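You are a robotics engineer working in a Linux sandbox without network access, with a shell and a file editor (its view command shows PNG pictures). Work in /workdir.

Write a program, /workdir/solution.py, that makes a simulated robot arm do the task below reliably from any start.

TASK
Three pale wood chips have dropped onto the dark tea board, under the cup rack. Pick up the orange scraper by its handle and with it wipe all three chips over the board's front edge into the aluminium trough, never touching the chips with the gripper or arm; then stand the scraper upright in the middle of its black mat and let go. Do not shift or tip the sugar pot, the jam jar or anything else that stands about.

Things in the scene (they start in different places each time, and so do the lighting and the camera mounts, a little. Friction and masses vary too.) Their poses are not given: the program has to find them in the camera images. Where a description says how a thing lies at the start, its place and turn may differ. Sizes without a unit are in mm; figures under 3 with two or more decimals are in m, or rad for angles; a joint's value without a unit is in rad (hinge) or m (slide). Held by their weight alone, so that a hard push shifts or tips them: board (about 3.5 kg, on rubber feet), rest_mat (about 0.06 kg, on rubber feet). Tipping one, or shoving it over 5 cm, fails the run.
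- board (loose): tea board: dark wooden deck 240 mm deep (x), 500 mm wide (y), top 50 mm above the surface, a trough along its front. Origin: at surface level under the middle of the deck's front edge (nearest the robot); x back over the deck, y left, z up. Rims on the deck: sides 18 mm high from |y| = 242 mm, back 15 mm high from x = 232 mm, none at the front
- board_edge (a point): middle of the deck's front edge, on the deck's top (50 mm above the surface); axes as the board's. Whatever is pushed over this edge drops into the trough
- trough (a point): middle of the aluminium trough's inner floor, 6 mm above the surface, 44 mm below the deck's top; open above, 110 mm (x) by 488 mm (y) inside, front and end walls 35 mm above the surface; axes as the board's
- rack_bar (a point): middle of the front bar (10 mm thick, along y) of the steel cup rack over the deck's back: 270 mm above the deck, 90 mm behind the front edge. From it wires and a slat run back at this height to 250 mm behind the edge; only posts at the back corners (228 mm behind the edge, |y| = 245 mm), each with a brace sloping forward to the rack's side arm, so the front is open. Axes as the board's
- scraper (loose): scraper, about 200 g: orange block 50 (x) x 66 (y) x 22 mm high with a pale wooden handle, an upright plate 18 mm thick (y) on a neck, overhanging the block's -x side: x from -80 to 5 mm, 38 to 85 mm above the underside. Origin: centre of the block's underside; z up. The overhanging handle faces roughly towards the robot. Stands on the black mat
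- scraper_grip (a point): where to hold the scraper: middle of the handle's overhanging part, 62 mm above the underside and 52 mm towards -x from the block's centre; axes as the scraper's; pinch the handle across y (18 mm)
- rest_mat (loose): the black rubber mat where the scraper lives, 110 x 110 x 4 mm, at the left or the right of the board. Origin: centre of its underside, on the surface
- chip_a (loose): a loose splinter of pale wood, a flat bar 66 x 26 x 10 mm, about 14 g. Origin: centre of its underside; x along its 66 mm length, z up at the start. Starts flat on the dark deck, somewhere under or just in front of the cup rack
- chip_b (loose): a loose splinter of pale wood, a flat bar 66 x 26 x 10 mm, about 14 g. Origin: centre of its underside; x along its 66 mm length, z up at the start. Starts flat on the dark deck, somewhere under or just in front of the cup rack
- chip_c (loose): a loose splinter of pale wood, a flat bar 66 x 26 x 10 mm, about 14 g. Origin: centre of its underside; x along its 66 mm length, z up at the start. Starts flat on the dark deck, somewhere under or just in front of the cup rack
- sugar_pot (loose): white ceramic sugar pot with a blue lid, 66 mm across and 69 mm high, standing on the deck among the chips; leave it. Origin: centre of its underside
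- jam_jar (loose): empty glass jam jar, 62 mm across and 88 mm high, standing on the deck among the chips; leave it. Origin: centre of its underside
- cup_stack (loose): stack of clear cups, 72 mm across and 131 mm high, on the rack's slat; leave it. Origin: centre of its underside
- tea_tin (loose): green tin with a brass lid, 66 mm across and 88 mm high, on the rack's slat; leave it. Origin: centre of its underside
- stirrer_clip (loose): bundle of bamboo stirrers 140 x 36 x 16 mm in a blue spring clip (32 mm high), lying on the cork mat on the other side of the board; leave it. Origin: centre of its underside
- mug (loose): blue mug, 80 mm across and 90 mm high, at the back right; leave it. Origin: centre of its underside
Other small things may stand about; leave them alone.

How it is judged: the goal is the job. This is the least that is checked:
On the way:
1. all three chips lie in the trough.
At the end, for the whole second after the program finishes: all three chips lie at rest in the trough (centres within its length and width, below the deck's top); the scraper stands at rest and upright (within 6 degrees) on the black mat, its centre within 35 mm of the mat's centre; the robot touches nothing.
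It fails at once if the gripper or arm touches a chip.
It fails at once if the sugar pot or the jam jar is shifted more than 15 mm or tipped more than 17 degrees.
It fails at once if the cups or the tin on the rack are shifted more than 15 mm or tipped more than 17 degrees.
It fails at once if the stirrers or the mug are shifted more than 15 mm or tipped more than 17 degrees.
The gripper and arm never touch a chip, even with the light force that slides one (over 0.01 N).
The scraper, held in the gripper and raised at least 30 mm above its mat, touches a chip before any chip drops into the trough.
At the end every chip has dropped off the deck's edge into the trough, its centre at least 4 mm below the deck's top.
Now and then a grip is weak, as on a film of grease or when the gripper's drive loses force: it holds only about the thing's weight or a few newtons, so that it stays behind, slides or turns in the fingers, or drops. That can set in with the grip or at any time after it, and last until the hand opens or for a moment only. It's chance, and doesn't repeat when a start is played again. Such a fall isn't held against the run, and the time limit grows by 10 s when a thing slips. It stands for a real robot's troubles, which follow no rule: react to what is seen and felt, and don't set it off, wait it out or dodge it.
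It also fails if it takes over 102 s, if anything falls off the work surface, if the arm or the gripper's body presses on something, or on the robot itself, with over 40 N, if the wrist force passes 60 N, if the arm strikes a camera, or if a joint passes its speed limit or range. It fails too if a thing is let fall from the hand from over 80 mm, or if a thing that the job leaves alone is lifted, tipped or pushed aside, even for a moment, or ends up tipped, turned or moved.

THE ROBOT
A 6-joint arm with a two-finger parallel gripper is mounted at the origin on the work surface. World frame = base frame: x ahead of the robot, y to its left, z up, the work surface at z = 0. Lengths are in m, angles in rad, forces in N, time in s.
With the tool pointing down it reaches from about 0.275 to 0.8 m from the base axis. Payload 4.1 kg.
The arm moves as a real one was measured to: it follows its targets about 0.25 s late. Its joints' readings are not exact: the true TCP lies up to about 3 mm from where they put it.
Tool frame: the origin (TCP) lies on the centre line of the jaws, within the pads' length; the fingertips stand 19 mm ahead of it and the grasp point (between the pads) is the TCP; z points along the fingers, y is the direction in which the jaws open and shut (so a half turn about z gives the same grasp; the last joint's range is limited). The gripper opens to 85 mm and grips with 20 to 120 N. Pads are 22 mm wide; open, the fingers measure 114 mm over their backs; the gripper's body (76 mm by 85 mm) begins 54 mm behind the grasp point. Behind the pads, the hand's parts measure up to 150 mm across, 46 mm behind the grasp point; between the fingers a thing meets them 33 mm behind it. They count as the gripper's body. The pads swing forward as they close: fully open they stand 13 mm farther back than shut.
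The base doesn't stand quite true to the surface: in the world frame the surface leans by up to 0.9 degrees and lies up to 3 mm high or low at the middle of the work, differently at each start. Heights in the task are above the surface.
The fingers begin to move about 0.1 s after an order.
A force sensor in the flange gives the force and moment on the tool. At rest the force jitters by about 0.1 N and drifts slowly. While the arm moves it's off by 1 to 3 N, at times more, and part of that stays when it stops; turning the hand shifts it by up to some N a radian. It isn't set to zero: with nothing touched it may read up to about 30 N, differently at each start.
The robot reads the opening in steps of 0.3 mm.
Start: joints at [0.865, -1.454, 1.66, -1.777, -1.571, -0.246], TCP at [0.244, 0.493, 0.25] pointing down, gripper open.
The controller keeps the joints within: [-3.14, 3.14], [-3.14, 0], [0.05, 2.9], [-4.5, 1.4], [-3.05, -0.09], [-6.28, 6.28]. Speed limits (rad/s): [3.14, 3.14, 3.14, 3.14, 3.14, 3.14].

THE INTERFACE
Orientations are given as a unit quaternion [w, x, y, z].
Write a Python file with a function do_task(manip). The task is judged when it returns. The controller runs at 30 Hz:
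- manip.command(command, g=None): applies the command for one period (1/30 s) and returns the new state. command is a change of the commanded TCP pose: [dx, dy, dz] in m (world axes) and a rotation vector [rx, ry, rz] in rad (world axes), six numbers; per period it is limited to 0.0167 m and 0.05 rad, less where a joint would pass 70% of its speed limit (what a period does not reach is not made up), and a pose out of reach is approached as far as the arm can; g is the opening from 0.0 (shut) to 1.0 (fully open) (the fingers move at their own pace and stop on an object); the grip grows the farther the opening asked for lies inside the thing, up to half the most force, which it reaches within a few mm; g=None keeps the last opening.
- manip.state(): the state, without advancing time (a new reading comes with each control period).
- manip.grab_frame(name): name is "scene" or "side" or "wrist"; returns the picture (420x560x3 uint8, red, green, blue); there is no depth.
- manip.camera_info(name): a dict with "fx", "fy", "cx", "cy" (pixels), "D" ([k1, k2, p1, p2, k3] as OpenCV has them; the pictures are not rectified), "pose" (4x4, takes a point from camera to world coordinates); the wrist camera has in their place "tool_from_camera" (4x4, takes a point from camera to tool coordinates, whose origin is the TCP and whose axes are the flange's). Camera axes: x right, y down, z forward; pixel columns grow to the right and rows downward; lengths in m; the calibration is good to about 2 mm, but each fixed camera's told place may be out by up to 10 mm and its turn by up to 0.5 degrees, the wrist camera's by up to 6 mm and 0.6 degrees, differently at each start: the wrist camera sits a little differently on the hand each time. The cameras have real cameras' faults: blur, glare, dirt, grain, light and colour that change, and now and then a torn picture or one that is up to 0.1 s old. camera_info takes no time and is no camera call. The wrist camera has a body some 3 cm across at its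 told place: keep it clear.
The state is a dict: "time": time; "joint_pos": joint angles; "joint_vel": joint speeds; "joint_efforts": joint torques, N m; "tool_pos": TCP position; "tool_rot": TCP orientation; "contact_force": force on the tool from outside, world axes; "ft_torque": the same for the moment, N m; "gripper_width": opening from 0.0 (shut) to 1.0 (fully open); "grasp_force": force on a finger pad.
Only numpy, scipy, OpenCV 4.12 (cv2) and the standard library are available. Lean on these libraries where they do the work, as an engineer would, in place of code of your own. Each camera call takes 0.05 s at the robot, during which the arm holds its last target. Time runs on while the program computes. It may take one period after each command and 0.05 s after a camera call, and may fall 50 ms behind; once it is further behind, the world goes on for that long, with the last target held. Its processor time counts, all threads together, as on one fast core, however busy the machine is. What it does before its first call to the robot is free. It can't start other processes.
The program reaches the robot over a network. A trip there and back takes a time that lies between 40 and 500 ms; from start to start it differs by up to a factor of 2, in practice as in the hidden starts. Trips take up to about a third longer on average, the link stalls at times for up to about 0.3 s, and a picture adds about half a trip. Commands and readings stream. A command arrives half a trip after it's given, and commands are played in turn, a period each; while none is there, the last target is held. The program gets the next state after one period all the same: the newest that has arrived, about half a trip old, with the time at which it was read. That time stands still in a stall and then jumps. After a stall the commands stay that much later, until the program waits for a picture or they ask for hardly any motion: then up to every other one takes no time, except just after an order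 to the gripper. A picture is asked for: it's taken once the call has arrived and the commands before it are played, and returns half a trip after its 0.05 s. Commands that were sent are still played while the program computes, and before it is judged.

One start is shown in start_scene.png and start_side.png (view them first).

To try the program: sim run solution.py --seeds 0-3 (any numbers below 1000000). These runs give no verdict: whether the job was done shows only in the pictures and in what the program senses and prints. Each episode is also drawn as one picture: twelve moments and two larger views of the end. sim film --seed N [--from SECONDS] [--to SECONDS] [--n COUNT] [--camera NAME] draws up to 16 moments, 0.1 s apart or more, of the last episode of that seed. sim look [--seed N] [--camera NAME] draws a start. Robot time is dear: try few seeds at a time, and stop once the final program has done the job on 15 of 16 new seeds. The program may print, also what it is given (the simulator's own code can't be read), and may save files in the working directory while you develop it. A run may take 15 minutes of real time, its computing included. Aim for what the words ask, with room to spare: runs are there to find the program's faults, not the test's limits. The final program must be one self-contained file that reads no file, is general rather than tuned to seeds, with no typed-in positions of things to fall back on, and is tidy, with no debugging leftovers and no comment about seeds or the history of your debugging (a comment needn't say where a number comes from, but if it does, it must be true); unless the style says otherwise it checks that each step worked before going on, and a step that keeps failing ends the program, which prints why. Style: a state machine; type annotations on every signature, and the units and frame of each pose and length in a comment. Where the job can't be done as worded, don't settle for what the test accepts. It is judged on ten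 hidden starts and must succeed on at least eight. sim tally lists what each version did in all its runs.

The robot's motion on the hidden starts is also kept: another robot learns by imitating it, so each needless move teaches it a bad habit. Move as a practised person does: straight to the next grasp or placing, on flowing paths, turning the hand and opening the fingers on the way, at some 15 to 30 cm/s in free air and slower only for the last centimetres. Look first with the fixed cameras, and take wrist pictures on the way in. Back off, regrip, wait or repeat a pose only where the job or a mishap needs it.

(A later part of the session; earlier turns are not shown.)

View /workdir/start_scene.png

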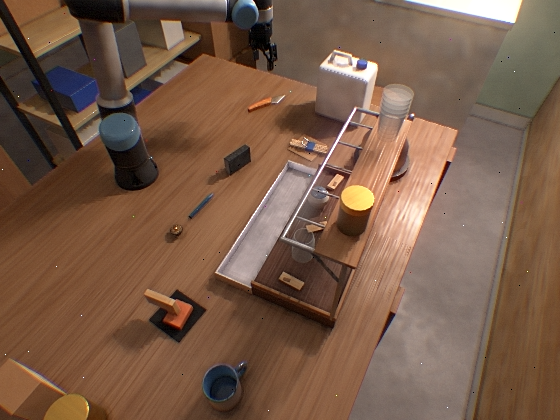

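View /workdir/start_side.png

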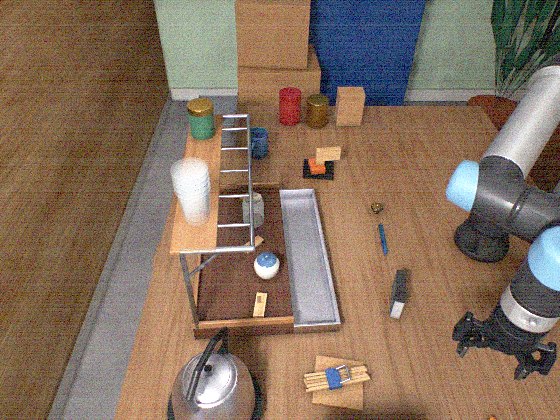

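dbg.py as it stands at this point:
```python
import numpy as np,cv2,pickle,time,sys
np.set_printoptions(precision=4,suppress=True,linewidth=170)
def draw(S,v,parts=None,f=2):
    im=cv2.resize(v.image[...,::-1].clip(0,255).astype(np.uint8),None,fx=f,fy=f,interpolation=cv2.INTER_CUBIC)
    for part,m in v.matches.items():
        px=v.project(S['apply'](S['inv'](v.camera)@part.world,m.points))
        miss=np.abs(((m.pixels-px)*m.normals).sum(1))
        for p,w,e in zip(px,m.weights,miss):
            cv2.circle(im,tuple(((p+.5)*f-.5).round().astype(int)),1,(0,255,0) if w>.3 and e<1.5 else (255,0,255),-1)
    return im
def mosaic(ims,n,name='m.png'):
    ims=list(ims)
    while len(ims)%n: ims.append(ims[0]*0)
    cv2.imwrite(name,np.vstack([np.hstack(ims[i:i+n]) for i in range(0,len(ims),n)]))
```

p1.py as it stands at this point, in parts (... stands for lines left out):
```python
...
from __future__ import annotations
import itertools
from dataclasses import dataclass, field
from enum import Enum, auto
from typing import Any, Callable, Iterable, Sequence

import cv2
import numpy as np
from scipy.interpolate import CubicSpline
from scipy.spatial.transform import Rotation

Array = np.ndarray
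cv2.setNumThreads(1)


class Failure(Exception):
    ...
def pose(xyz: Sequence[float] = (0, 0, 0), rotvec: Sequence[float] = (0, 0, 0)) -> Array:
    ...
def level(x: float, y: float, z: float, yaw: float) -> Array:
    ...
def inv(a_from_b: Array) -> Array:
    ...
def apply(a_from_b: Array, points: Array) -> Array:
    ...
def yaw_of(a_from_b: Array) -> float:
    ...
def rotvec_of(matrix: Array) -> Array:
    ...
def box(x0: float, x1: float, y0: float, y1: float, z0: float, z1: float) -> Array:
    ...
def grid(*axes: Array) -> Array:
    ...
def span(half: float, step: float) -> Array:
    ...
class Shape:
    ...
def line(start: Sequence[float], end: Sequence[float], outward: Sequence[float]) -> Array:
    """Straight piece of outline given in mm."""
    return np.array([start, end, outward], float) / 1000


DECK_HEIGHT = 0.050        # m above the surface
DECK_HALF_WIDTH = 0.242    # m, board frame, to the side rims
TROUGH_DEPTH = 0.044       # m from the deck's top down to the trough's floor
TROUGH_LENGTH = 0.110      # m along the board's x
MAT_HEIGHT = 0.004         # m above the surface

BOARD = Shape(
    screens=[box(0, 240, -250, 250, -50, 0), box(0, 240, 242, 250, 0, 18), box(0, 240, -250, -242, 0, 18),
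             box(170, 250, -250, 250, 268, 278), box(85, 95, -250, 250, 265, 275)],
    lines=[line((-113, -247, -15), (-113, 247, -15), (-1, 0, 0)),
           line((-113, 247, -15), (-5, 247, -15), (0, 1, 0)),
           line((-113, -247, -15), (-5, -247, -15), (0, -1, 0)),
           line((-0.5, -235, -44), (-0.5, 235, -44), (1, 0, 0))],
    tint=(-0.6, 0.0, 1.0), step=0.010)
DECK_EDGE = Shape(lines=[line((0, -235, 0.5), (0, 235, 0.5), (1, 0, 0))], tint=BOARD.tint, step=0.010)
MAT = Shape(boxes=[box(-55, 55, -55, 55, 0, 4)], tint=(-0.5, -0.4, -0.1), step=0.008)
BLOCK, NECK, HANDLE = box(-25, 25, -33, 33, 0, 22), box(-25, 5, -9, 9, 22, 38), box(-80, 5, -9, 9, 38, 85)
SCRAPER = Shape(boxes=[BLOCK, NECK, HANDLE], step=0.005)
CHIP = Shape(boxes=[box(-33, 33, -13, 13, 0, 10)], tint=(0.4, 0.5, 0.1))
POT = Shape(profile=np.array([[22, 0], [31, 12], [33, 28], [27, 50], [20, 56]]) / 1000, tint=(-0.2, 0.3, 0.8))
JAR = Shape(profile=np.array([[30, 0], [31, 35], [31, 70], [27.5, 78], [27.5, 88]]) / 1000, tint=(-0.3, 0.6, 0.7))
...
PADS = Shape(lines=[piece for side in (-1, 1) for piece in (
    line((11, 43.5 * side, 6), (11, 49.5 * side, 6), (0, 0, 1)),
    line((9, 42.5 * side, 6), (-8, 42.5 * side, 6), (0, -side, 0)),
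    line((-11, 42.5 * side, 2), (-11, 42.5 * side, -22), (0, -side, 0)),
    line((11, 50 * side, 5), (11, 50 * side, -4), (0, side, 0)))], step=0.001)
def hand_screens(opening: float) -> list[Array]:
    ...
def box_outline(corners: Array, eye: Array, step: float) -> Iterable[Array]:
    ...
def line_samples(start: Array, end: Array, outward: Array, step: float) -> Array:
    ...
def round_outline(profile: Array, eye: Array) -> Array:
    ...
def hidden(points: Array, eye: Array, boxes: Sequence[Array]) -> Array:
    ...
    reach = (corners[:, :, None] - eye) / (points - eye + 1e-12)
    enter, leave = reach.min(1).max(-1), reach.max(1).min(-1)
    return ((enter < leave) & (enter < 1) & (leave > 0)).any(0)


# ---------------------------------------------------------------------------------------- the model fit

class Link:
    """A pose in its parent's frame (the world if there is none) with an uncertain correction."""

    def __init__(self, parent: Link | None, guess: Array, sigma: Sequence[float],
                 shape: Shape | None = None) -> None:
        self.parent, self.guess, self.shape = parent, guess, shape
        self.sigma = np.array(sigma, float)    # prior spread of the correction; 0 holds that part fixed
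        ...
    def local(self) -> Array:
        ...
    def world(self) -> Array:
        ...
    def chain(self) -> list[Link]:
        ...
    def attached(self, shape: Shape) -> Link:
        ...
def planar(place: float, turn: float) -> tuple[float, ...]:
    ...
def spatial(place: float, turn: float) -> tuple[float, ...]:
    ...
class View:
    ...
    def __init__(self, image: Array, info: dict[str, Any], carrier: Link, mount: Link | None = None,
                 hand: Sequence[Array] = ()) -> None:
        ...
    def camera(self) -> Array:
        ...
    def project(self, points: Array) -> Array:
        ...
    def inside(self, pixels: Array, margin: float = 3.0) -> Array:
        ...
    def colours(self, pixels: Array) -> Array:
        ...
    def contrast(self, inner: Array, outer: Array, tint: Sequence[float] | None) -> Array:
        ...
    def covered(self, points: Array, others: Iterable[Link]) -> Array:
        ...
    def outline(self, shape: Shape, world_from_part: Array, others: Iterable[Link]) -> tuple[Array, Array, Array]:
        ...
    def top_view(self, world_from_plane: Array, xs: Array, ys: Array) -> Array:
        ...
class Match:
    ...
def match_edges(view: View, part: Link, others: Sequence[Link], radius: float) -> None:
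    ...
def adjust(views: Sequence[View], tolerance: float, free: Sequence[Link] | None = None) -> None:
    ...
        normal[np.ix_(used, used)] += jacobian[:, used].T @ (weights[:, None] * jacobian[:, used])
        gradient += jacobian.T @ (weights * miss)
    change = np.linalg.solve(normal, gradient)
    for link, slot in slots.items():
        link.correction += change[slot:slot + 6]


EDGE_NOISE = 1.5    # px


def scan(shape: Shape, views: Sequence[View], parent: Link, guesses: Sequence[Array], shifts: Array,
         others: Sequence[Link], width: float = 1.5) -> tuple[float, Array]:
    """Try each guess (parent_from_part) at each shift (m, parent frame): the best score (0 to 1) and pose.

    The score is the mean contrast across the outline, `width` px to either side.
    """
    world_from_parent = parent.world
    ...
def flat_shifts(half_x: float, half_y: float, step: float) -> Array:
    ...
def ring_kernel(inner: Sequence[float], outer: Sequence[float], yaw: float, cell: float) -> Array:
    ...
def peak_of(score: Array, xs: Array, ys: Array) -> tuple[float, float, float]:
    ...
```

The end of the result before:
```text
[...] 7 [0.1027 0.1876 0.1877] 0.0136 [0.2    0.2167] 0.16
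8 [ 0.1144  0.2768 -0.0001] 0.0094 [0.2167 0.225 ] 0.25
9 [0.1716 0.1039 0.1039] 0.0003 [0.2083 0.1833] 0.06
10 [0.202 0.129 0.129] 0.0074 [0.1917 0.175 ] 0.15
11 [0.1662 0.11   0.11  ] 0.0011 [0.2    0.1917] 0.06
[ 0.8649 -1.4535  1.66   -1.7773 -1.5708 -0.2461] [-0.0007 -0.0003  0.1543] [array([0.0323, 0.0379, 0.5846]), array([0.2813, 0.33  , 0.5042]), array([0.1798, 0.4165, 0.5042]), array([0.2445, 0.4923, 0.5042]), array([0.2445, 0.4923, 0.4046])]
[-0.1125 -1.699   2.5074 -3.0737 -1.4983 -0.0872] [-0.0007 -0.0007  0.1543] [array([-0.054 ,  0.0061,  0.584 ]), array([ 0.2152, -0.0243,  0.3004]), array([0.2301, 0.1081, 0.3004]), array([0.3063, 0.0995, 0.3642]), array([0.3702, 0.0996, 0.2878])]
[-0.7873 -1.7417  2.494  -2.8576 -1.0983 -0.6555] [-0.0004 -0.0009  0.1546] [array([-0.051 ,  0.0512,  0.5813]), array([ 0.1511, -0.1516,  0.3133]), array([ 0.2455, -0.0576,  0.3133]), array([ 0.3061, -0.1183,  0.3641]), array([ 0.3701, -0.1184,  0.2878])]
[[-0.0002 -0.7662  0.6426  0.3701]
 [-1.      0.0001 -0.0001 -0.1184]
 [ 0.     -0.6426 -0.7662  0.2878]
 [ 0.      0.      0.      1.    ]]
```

```bash
cd /workdir; python3 - <<'E'
s=open('p1.py').read()
s=s.replace("from scipy.interpolate import CubicSpline\n","")
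s=s.replace("line((-113, -247, -15), (-113, 247, -15)","line((-112, -246, -15), (-112, 246, -15)").replace("line((-113, 247, -15), (-5, 247, -15)","line((-112, 246, -15), (-5, 246, -15)").replace("line((-113, -247, -15), (-5, -247, -15)","line((-112, -246, -15), (-5, -246, -15)")
s=s.replace("EDGE_NOISE = 1.5    # px\n\n\n","").replace("class Link:","EDGE_NOISE = 1.5    # px, spread of one edge sample\n\n\nclass Link:")
open('p1.py','w').write(s)
E
cat > p2b.py <<'E'

    def locate_held(self, view: View, tool_from_scraper: Array) -> Array | None:
        """Where the scraper is between the pads now (tool_from_scraper), or None if it is not there."""
        def fit(guess: Array, sigma: Sequence[float]) -> float:
            if self.scraper:
                view.matches.pop(self.scraper, None)
            self.scraper = Link(view.carrier, guess, sigma, SCRAPER)
            return self.refine([view], [self.scraper], (3, 2.5))

        if fit(tool_from_scraper, (0.001, 0, 0.001, 0, 0.01, 0)) > 0.6:
            return self.scraper.local
        return None

    def survey_deck(self, views: Sequence[View], side: View) -> None:
        """Update the board, the pot and the jar, and find the chips that are on the deck."""
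        self.refine(views, [self.board], (8, 4))
        if not self.vessels:
            for shape in (POT, JAR):
                score, vessel = self.find_vessel(shape, [*views, side], self.vessels)
                self.vessels.append(vessel)
                print('vessel', score)
        self.refine([*views, side], self.vessels)
        found = self.find_chips(views, 3, np.arange(0, 0.22, 0.004), 0)
        print('chips', [round(float(s), 2) for s, _ in found])
        self.chips = [chip for score, chip in found if score > 0.5]
        self.refine(views, [self.board, *self.chips, *self.vessels])
E
cat > p3.py <<'E'


# ---------------------------------------------------------------------------------------------- the arm

PERIOD = 1 / 30        # s
FREE_SPEED = 0.28      # m/s
TURN_SPEED = 1.0       # rad/s
FULL_OPENING = 0.085   # m


class Arm:
    """Smooth moves through waypoints. Poses are world_from_tool."""

    def __init__(self, manip: Any) -> None:
        self.manip = manip
        self.state = manip.state()
        self.target = self.measured()
        self.recent = [self.state]    # the latest distinct readings

    def measured(self) -> Array:
        w, x, y, z = self.state["tool_rot"]
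        return pose(self.state["tool_pos"], Rotation.from_quat([x, y, z, w]).as_rotvec())

    @property
    def opening(self) -> float:
        """Distance between the pads, m."""
        return self.state["gripper_width"] * FULL_OPENING

    def speed(self) -> float:
        """TCP speed over the last few readings, m/s."""
        old = self.recent[-4:][0]
        return float(np.linalg.norm(self.state["tool_pos"] - old["tool_pos"]) / max(self.state["time"] - old["time"], PERIOD))

    def force(self, count: int = 3) -> Array:
        """Raw force on the tool (N, world axes), averaged over the latest readings."""
        return np.mean([state["contact_force"] for state in self.recent[-count:]], 0)

    def note(self, state: dict[str, Any]) -> None:
        self.state = state
        if state["time"] > self.recent[-1]["time"]:
            self.recent = self.recent[-20:] + [state]

    def step(self, target: Array, opening: float | None = None) -> None:
        """Command a pose, and an opening (m), for one period."""
        change = np.r_[target[:3, 3] - self.target[:3, 3], rotvec_of(target[:3, :3] @ self.target[:3, :3].T)]
        self.target = target
        self.note(self.manip.command(change, None if opening is None else opening / FULL_OPENING))

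    def path(self, waypoints: Sequence[tuple[Array, float]], blend: float) -> list[Array]:
        """One pose per period through (pose, speed in m/s) waypoints, corners rounded over `blend` s."""
        start = self.target[:3, :3]
        knots = np.array([np.r_[p[:3, 3], rotvec_of(p[:3, :3] @ start.T)] for p in (self.target, *(p for p, _ in waypoints))])
        legs = np.diff(knots, axis=0)
        times = np.r_[0, np.cumsum(np.maximum(np.linalg.norm(legs[:, :3], axis=1) / [speed for _, speed in waypoints],
                                              np.linalg.norm(legs[:, 3:], axis=1) / TURN_SPEED) + 1e-6)]
        window = np.hanning(int(blend / PERIOD) + 2)[1:-1]
        ticks = np.arange(2 - len(window), np.ceil(times[-1] / PERIOD) + len(window)) * PERIOD
        rows = np.column_stack([np.convolve(np.interp(ticks, times, column), window / window.sum(), "valid")
                                for column in knots.T])
        return [pose(row[:3], row[3:]) @ pose(rotvec=rotvec_of(start)) for row in rows]

    def move(self, waypoints: Sequence[tuple[Array, float]], opening: float | None = None, blend: float = 0.4,
             halt: Callable[[], bool] | None = None) -> bool:
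        """Follow the waypoints; returns False as soon as `halt` says so."""
        for target in self.path(waypoints, blend):
            self.step(target, opening)
            opening = None
            if halt and halt():
                return False
        return True

    def settle(self, within: float) -> bool:
        """Let the arm catch up with its target to `within` m; False if it comes to rest elsewhere."""
        for tick in range(45):
            if np.linalg.norm(self.state["tool_pos"] - self.target[:3, 3]) < within:
                return True
            if tick > 20 and self.speed() < 0.001:
                break
            self.step(self.target)
        return False

    def set_opening(self, opening: float) -> None:
        """Open or shut the fingers (m) and wait until they have stopped."""
        before = self.opening
        for _ in range(60):
            self.step(self.target, opening)
            widths = [state["gripper_width"] * FULL_OPENING for state in self.recent[-3:]]
            if abs(self.opening - opening) < 0.003 or (abs(self.opening - before) > 0.003 and np.ptp(widths) < 0.0005):
                return


# ---------------------------------------------------------------------------------------------- the job

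TILT = 0.58               # rad the hand leans back from the vertical, which keeps the wrist in front of the rack
# scraper_from_tool: a little above and behind the handle's middle, so that its corner clears the knuckles.
GRIP = pose((-0.057, 0, 0.067), (0, -TILT, 0)) @ pose(rotvec=(np.pi, 0, 0))
APPROACH_OPENING = 0.046  # m
STANDOFF = 0.070          # m along the fingers, from where the scraper is looked at before the grasp
HOVER = 0.019             # m from the deck up to the scraper when it passes over a chip
SKIM = 0.003              # m from the deck up to the scraper when it wipes
CARRY = 0.030             # m from the deck up to the scraper between the mat and the trough


class Step(Enum):
    SURVEY = auto()
    REACH = auto()
    GRASP = auto()
    LIFT = auto()
    LINE_UP = auto()
    WIPE = auto()
    PUT_BACK = auto()
    DONE = auto()


class Job:
    """The state machine: each step does its part, checks it, and names the next step."""

    def __init__(self, manip: Any) -> None:
        self.manip = manip
        self.arm = Arm(manip)
        self.scene = Scene(manip.camera_info("wrist"))
        self.cameras = {name: Link(None, np.array(manip.camera_info(name)["pose"]), spatial(0.006, 0.005))
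                        for name in ("scene", "side")}
        self.held: Array | None = None    # tool_from_scraper
        self.side_view: View | None = None

    def run(self) -> None:
        steps = {Step.SURVEY: self.survey, Step.REACH: self.reach, Step.GRASP: self.grasp, Step.LIFT: self.lift,
                 Step.LINE_UP: self.line_up, Step.WIPE: self.wipe, Step.PUT_BACK: self.put_back}
        step = Step.SURVEY
        while step is not Step.DONE:
            print(f"{self.arm.state['time']:5.1f} s  {step.name}")
            step = steps[step]()

    def look(self, name: str) -> View:
        image = self.manip.grab_frame(name)
        self.arm.note(self.manip.state())
        info = self.manip.camera_info(name)
        if name == "wrist":
            blur = 0.06 * self.arm.speed()
            carrier = Link(None, self.arm.measured(), spatial(0.0007 + blur, 0.0015 + 2 * blur))
            view = View(image, info, carrier, self.scene.mount, hand_screens(self.arm.opening))
        else:
            view = View(image, info, self.cameras[name])
        self.scene.views.append(view)
        return view

    def over_board(self, x: float, y: float, z: float) -> Array:
        """world_from_tool that holds the scraper at x, y, z (m, board frame), square to the board."""
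        return self.scene.board.world @ pose((x, y, z)) @ inv(self.held)

    def survey(self) -> Step:
        scene = self.scene
        fixed = [self.look("scene"), self.look("side")]
        self.side_view = fixed[1]
        print(scene.calibrate_wrist(self.look("wrist")), scene.find_board(fixed), scene.find_mat(fixed))
        scene.chips = [chip for score, chip in scene.find_chips(fixed[1:], 3, np.arange(0, 0.22, 0.004), 0) if score > 0.7]
        return Step.REACH

    def reach(self) -> Step:
        scene, arm = self.scene, self.arm
        goal = scene.scraper.world @ GRIP @ pose((0, 0, -STANDOFF))
        arm.move(self.swing(goal), APPROACH_OPENING, blend=0.6)
        arm.settle(0.004)
        view = self.look("wrist")
        print('support', scene.refine([view], [scene.scraper, scene.mat], (12, 6, 3, 2.5)))
        return Step.GRASP

    def swing(self, goal: Array) -> list[tuple[Array, float]]:
        """Waypoints to `goal` (world_from_tool), bowed outwards where a straight line would pass close to the base."""
        start = self.arm.target
        turn = rotvec_of(goal[:3, :3] @ start[:3, :3].T)
        waypoints = []
        for share in np.linspace(0, 1, 9)[1:]:
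            place = start[:3, 3] + share * (goal[:3, 3] - start[:3, 3])
            waypoints.append(pose(place, share * turn) @ pose(rotvec=rotvec_of(start)))
        bow = max(0.0, 0.39 - min(np.hypot(*p[:2, 3]) for p in waypoints))
        for share, waypoint in zip(np.linspace(0, 1, 9)[1:], waypoints):
            waypoint[:2, 3] *= 1 + bow * np.sin(np.pi * share) / np.hypot(*waypoint[:2, 3])
        return [(waypoint, FREE_SPEED) for waypoint in waypoints]

    def grasp(self) -> Step:
        scene, arm = self.scene, self.arm
        goal = scene.scraper.world @ GRIP
        arm.move([(goal @ pose((0, 0, -0.02)), 0.15), (goal, 0.08)], blend=0.3)
        arm.settle(0.003)
        arm.set_opening(0.0)
        print('opening', arm.opening)
        self.held = inv(GRIP)
        return Step.LIFT

    def lift(self) -> Step:
        scene, arm = self.scene, self.arm
        x, y, _ = (inv(scene.board.world) @ scene.scraper.world)[:3, 3]
        arm.move([(pose((0, 0, 0.015)) @ arm.target, 0.10), (pose((0, 0, 0.076)) @ arm.target, 0.2)], blend=0.3)
        held = scene.locate_held(self.look("wrist"), self.held)
        print('held', None if held is None else (inv(held) @ inv(GRIP))[:3, 3])
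        if held is None:
            raise Failure("slipped")
        self.held = held
        return Step.LINE_UP

    def next_chip(self) -> Link | None:
        y = (inv(self.scene.board.world) @ self.arm.target)[1, 3]
        return min(self.scene.chips, key=lambda chip: abs(chip.local[1, 3] - y), default=None)

    def lane(self, chip: Link) -> float:
        """The y (m, board frame) along which the scraper wipes this chip."""
        yaw = (yaw_of(chip.local) + np.pi / 2) % np.pi - np.pi / 2
        wish = chip.local[1, 3] - 0.010 * np.sign(yaw) * np.exp(-((abs(yaw) - 0.45) / 0.3) ** 2)
        ys = wish + span(0.03, 0.001)
        cost = (ys - wish) ** 2 + 30 * (np.abs(ys) - (DECK_HALF_WIDTH - 0.033 - 0.010)).clip(0) ** 2
        for vessel in self.scene.vessels:
            cost += 3 * (0.095 - np.abs(ys - vessel.local[1, 3])).clip(0) ** 2
        return float(ys[np.argmin(cost)])

    def line_up(self) -> Step:
        scene, arm = self.scene, self.arm
        chip = self.next_chip()
        here = (inv(scene.board.world) @ arm.target @ self.held)[:3, 3]
        mat_y = (inv(scene.board.world) @ scene.mat.world)[1, 3]
        y = self.lane(chip) if chip else float(np.clip(here[1] + 0.09 * np.sign(mat_y), -0.29, 0.29))
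        arm.move([(self.over_board(-0.04, y, CARRY), FREE_SPEED)])
        arm.settle(0.004)
        view = self.look("wrist")
        held = scene.locate_held(view, self.held)
        print('held', None if held is None else (inv(held) @ inv(GRIP))[:3, 3])
        if held is None:
            raise Failure("slipped")
        self.held = held
        scene.survey_deck([view], self.side_view)
        return Step.WIPE if scene.chips else Step.PUT_BACK

    def wipe(self) -> Step:
        scene, arm = self.scene, self.arm
        chip = self.next_chip()
        y = self.lane(chip)
        rear = apply(chip.local, grid(*CHIP.boxes[0].T))[:, 0].max()
        x = rear + 0.025 + 0.014
        arm.move([(self.over_board(0.0, y, HOVER + 0.002), 0.18), (self.over_board(x - 0.02, y, HOVER), 0.2),
                  (self.over_board(x, y, HOVER), 0.09), (self.over_board(x, y, SKIM), 0.05)] + ([] if TOUCH else [
                  (self.over_board(x - 0.02, y, SKIM), 0.08), (self.over_board(0.02, y, SKIM), 0.14),
                  (self.over_board(-0.035, y, SKIM + 0.006), 0.14)]), blend=0.25)
        if TOUCH:
            touch(self, x, y)
        scene.chips.remove(chip)
        return Step.LINE_UP

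    def put_back(self) -> Step:
        scene, arm = self.scene, self.arm
        spot = scene.surface.world @ level(*scene.mat.local[:2, 3], MAT_HEIGHT, yaw_of(scene.board.local))
        down = spot @ inv(self.held)
        arm.move([(pose((0, 0, 0.076)) @ down, FREE_SPEED), (pose((0, 0, 0.015)) @ down, 0.15), (down, 0.04)])
        arm.settle(0.001)
        arm.set_opening(APPROACH_OPENING)
        arm.move([(arm.target @ pose((0, 0, -STANDOFF)), 0.18)])
        arm.settle(0.004)
        self.look("wrist"), self.look("side"), self.look("scene")
        return Step.DONE


def do_task(manip: Any) -> None:
    try:
        Job(manip).run()
    except Failure as failure:
        print(f"Stopped: {failure}")
E
cat > wrap.py <<'E'

import pickle, hashlib, time, traceback
np.set_printoptions(precision=4, suppress=True, linewidth=170)
class Rec:
    def __init__(s, m): s.m = m; s.ev = []
    def state(s): return s.m.state()
    def camera_info(s, n): return s.m.camera_info(n)
    def command(s, c, g=None):
        st = s.m.command(c, g); s.ev.append(('c', np.array(c), g, st)); return st
    def grab_frame(s, n):
        im = s.m.grab_frame(n); s.ev.append(('f', n, im, s.m.state())); return im
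_do = do_task
def do_task(m):
    r = Rec(m); s0 = m.state(); info = {n: m.camera_info(n) for n in ('scene', 'side', 'wrist')}
    k = hashlib.md5(info['scene']['pose'].tobytes()).hexdigest()[:6]
    print('KEY', k)
    try: _do(r)
    except Exception: print(traceback.format_exc())
    pickle.dump((s0, info, r.ev), open(f'data/r_{k}.pkl', 'wb'))
E
cat > touch.py <<'E'

TOUCH=True
def touch(job,x,y):
    arm=job.arm; arm.settle(0.0003)
    for _ in range(6): arm.step(arm.target)
    f0=arm.force(5); z=SKIM; log=[]
    while z>-0.006:
        z-=0.0001; arm.step(job.over_board(x,y,z))
        zz=(inv(job.scene.board.world)@arm.measured()@job.held)[2,3]; df=arm.force(1)[2]-f0[2]; log.append((zz*1000,df))
        if df>4: break
    print('TOUCH', np.array(log[-8:]).round(1).T.tolist())
    z+=0.004
    arm.move([(job.over_board(x,y,z),.05),(job.over_board(x-.02,y,z),.08),(job.over_board(.02,y,z),.14),(job.over_board(-.035,y,z+.006),.14)],blend=.25)
E
cat > run.sh <<'E'
#!/bin/bash
# usage: run.sh seeds [extra file]
cat p1.py p2.py p2b.py p3.py > solution.py
cat solution.py $2 wrap.py > dev.py
sim run dev.py --seeds $1 > last.txt 2>&1
python3 - <<'P'
import re,os
s=None
for l in open('last.txt'):
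    m=re.match(r'seed (\d+):',l)
    if m: s=m[1]
    m=re.search(r'KEY (\w+)',l)
    if m and os.path.exists(f'data/r_{m[1]}.pkl'): os.replace(f'data/r_{m[1]}.pkl',f'data/r{s}.pkl')
P
cat last.txt >> all.txt; grep -v KEY last.txt
E
chmod +x run.sh; ./run.sh 0-1 touch.py
```

```text
seed 0: stopped at 102.01 s: out of time (102.01 s, 7.54 s of it while the program computed)
  peaks (forces smoothed over 0.04 s; joint_speed as a share of its limit): {'wrist_N': 24.38, 'joint_speed': 0.34}
  printed:
      0.0 s  SURVEY
    True True True
      0.6 s  REACH
    support 0.9639639854431152
      5.8 s  GRASP
    opening 0.017199063231850116
      7.5 s  LIFT
    held [ 0.0003 -0.      0.0003]
      8.5 s  LINE_UP
    held [-0.0001  0.      0.0009]
    vessel 0.9193815618502524
    vessel 0.8799864883101711
    chips [0.96, 0.9, 0.77]
     10.5 s  WIPE
    TOUCH [[-0.6, -0.7, -0.7, -0.7, -0.8, -0.8, -0.9, -0.9], [1.4, 1.5, 1.8, 2.2, 2.7, 3.2, 3.8, 4.1]]
     16.5 s  LINE_UP
    held [0.0001 0.     0.0014]
    chips [0.92, 0.88, 0.62]
     17.8 s  WIPE
    TOUCH [[4.7, 4.7, 4.7, 4.7, 4.6, 4.6, 4.6, 4.5], [0.7, 0.9, 1.1, 1.9, 2.2, 2.9, 3.6, 4.3]]
     21.9 s  LINE_UP
    held [-0.0008  0.      0.0013]
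    chips [0.91, 0.89, 0.58]
     22.9 s  WIPE
    TOUCH [[-3.7, -3.7, -3.7, -3.7, -3.7, -3.7, -3.7, -3.7], [2.4, 2.7, 2.7, 2.7, 2.7, 2.7, 2.7, 2.7]]
     30.1 s  LINE_UP
    held [-0.0009  0.      0.0015]
    chips [0.64, 0.59, 0.5]
     32.3 s  WIPE
    TOUCH [[-3.0, -3.0, -3.1, -3.1, -3.2, -3.2, -3.2, -3.3], [0.7, 1.5, 1.8, 2.7, 2.9, 3.3, 3.6, 4.2]]
     38.0 s  LINE_UP
    held [-0.001   0.      0.0018]
    chips [0.65, 0.64, 0.58]
     39.0 s  WIPE
    TOUCH [[-3.8, -3.8, -3.9, -3.9, -3.9, -3.9, -3.9, -4.1], [1.5, 1.8, 2.2, 2.2, 2.4, 2.4, 2.4, 4.1]]
     45.0 s  LINE_UP
    held [-0.0011  0.      0.0019]
    chips [0.59, 0.58, 0.29]
     46.2 s  WIPE
    TOUCH [[-4.3, -4.4, -4.5, -4.6, -4.7, -4.8, -4.8, -4.9], [-0.6, -0.7, -0.5, -0.5, -0.4, -0.3, -0.2, -0.4]]
     52.6 s  LINE_UP
    held [-0.0011  0.      0.0021]
    chips [0.59, 0.56, 0.27]
     53.8 s  WIPE
    TOUCH [[-4.5, -4.6, -4.7, -4.8, -4.9, -5.0, -5.1, -5.2], [0.7, 0.5, 0.5, 0.6, 0.7, 0.5, 0.5, 0.4]]
     60.3 s  LINE_UP
    held [-0.0012  0.      0.0022]
    chips [0.67, 0.6, 0.55]
     61.4 s  WIPE
    TOUCH [[-4.1, -4.2, -4.3, -4.4, -4.5, -4.6, -4.7, -4.8], [0.2, 0.1, -0.0, 0.1, 0.2, -0.1, 0.3, 0.2]]
     67.8 s  LINE_UP
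    held [-0.0012  0.      0.0023]
    chips [0.59, 0.55, 0.27]
     69.0 s  WIPE
    TOUCH [[-4.5, -4.6, -4.7, -4.8, -4.8, -4.8, -4.8, -4.8], [-0.2, -0.4, -0.3, -0.2, -0.2, -0.2, -0.2, -0.2]]
     75.6 s  LINE_UP
    held [-0.0012  0.      0.0023]
    chips [0.58, 0.55, 0.28]
     76.8 s  WIPE
    TOUCH [[-4.2, -4.3, -4.4, -4.5, -4.6, -4.7, -4.8, -4.9], [0.0, -0.0, 0.3, 0.2, 0.0, 0.4, 0.2, -0.1]]
     83.4 s  LINE_UP
    held [-0.0012  0.      0.0023]
    chips [0.58, 0.54, 0.29]
     84.5 s  WIPE
    TOUCH [[-4.5, -4.6, -4.7, -4.8, -4.9, -5.0, -5.1, -5.2], [-0.1, -0.3, -0.2, -0.1, -0.6, 0.3, -0.0, -0.0]]
     91.2 s  LINE_UP
    held [-0.0012  0.      0.0024]
    chips [0.58, 0.54, 0.3]
     92.4 s  WIPE
    TOUCH [[-4.5, -4.6, -4.7, -4.8, -4.9, -5.0, -5.1, -5.2], [-0.1, 0.1, -0.0, 0.2, -0.3, -0.3, -0.3, -0.4]]
     99.2 s  LINE_UP
    held [-0.0012  0.      0.0024]
    chips [0.58, 0.55, 0.29]
    100.3 s  WIPE
seed 1: ran (56.29 s, 2.83 s of it while the program computed)
  peaks (forces smoothed over 0.04 s; joint_speed as a share of its limit): {'wrist_N': 17.13, 'joint_speed': 0.3}
  printed:
      0.0 s  SURVEY
    True True True
      0.7 s  REACH
    support 0.26597777009010315
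      5.7 s  GRASP
    opening 0.017199063231850116
      7.6 s  LIFT
    held [ 0.0006 -0.      0.0012]
      8.6 s  LINE_UP
    held [0.0004 0.     0.0016]
    vessel 0.6770626296344985
    vessel 0.5342765649159749
    chips [0.84, 0.69, 0.57]
     10.4 s  WIPE
    TOUCH [[-4.3, -4.3, -4.4, -4.4, -4.4, -4.4, -4.5, -4.6], [0.4, 0.8, 0.9, 1.3, 1.8, 2.1, 2.4, 3.1]]
     17.6 s  LINE_UP
    held [0.0004 0.     0.002 ]
    chips [0.87, 0.61, 0.58]
     19.1 s  WIPE
    TOUCH [[4.0, 4.0, 4.0, 3.9, 3.9, 3.9, 3.9, 3.8], [0.7, 1.4, 1.8, 2.5, 3.1, 3.5, 3.5, 4.3]]
     22.9 s  LINE_UP
    held [0.0002 0.     0.0023]
    chips [0.87, 0.61, 0.58]
     24.0 s  WIPE
    TOUCH [[-4.1, -4.2, -4.3, -4.4, -4.5, -4.6, -4.7, -4.9], [0.3, 0.3, 0.3, 0.4, 0.5, 0.3, 0.5, 0.4]]
     31.5 s  LINE_UP
    held [0.0004 0.     0.0025]
    chips [0.65, 0.57, 0.44]
     32.6 s  WIPE
    TOUCH [[-4.3, -4.5, -4.6, -4.6, -4.7, -4.8, -4.9, -5.1], [-0.0, -0.3, -0.1, -0.2, -0.3, -0.3, 0.1, -0.4]]
     38.8 s  LINE_UP
    held [0.0003 0.     0.0026]
    chips [0.59, 0.56, 0.4]
     40.3 s  WIPE
    TOUCH [[-4.4, -4.5, -4.6, -4.7, -4.8, -4.9, -5.0, -5.1], [0.0, 0.3, 0.1, 0.4, 0.4, 0.4, 0.2, 0.1]]
     48.0 s  LINE_UP
    held [0.0005 0.     0.0028]
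    chips [0.5, 0.44, 0.43]
     49.0 s  PUT_BACK
seed 0 drawn, picture: /workdir/pics/film_15_0.png
seed 1 drawn, picture: /workdir/pics/film_15_1.png
2 run
```

View /workdir/pics/film_15_1.png

```bash
cd /workdir; cat > frames.py <<'E'
import sys;from dbg import *
ims=[]
for s in sys.argv[1:]:
    s0,info,ev=pickle.load(open(f'data/r{s}.pkl','rb'))
    for e in ev:
        if e[0]=='f' and e[3]['time']>1:
            im=e[2][...,::-1].copy();cv2.putText(im,f"{s} {e[3]['time']:.1f}",(5,20),0,.6,(0,255,255),2);ims.append(im)
mosaic(ims[:12],3)
E
python3 frames.py 1
```

View /workdir/m.png

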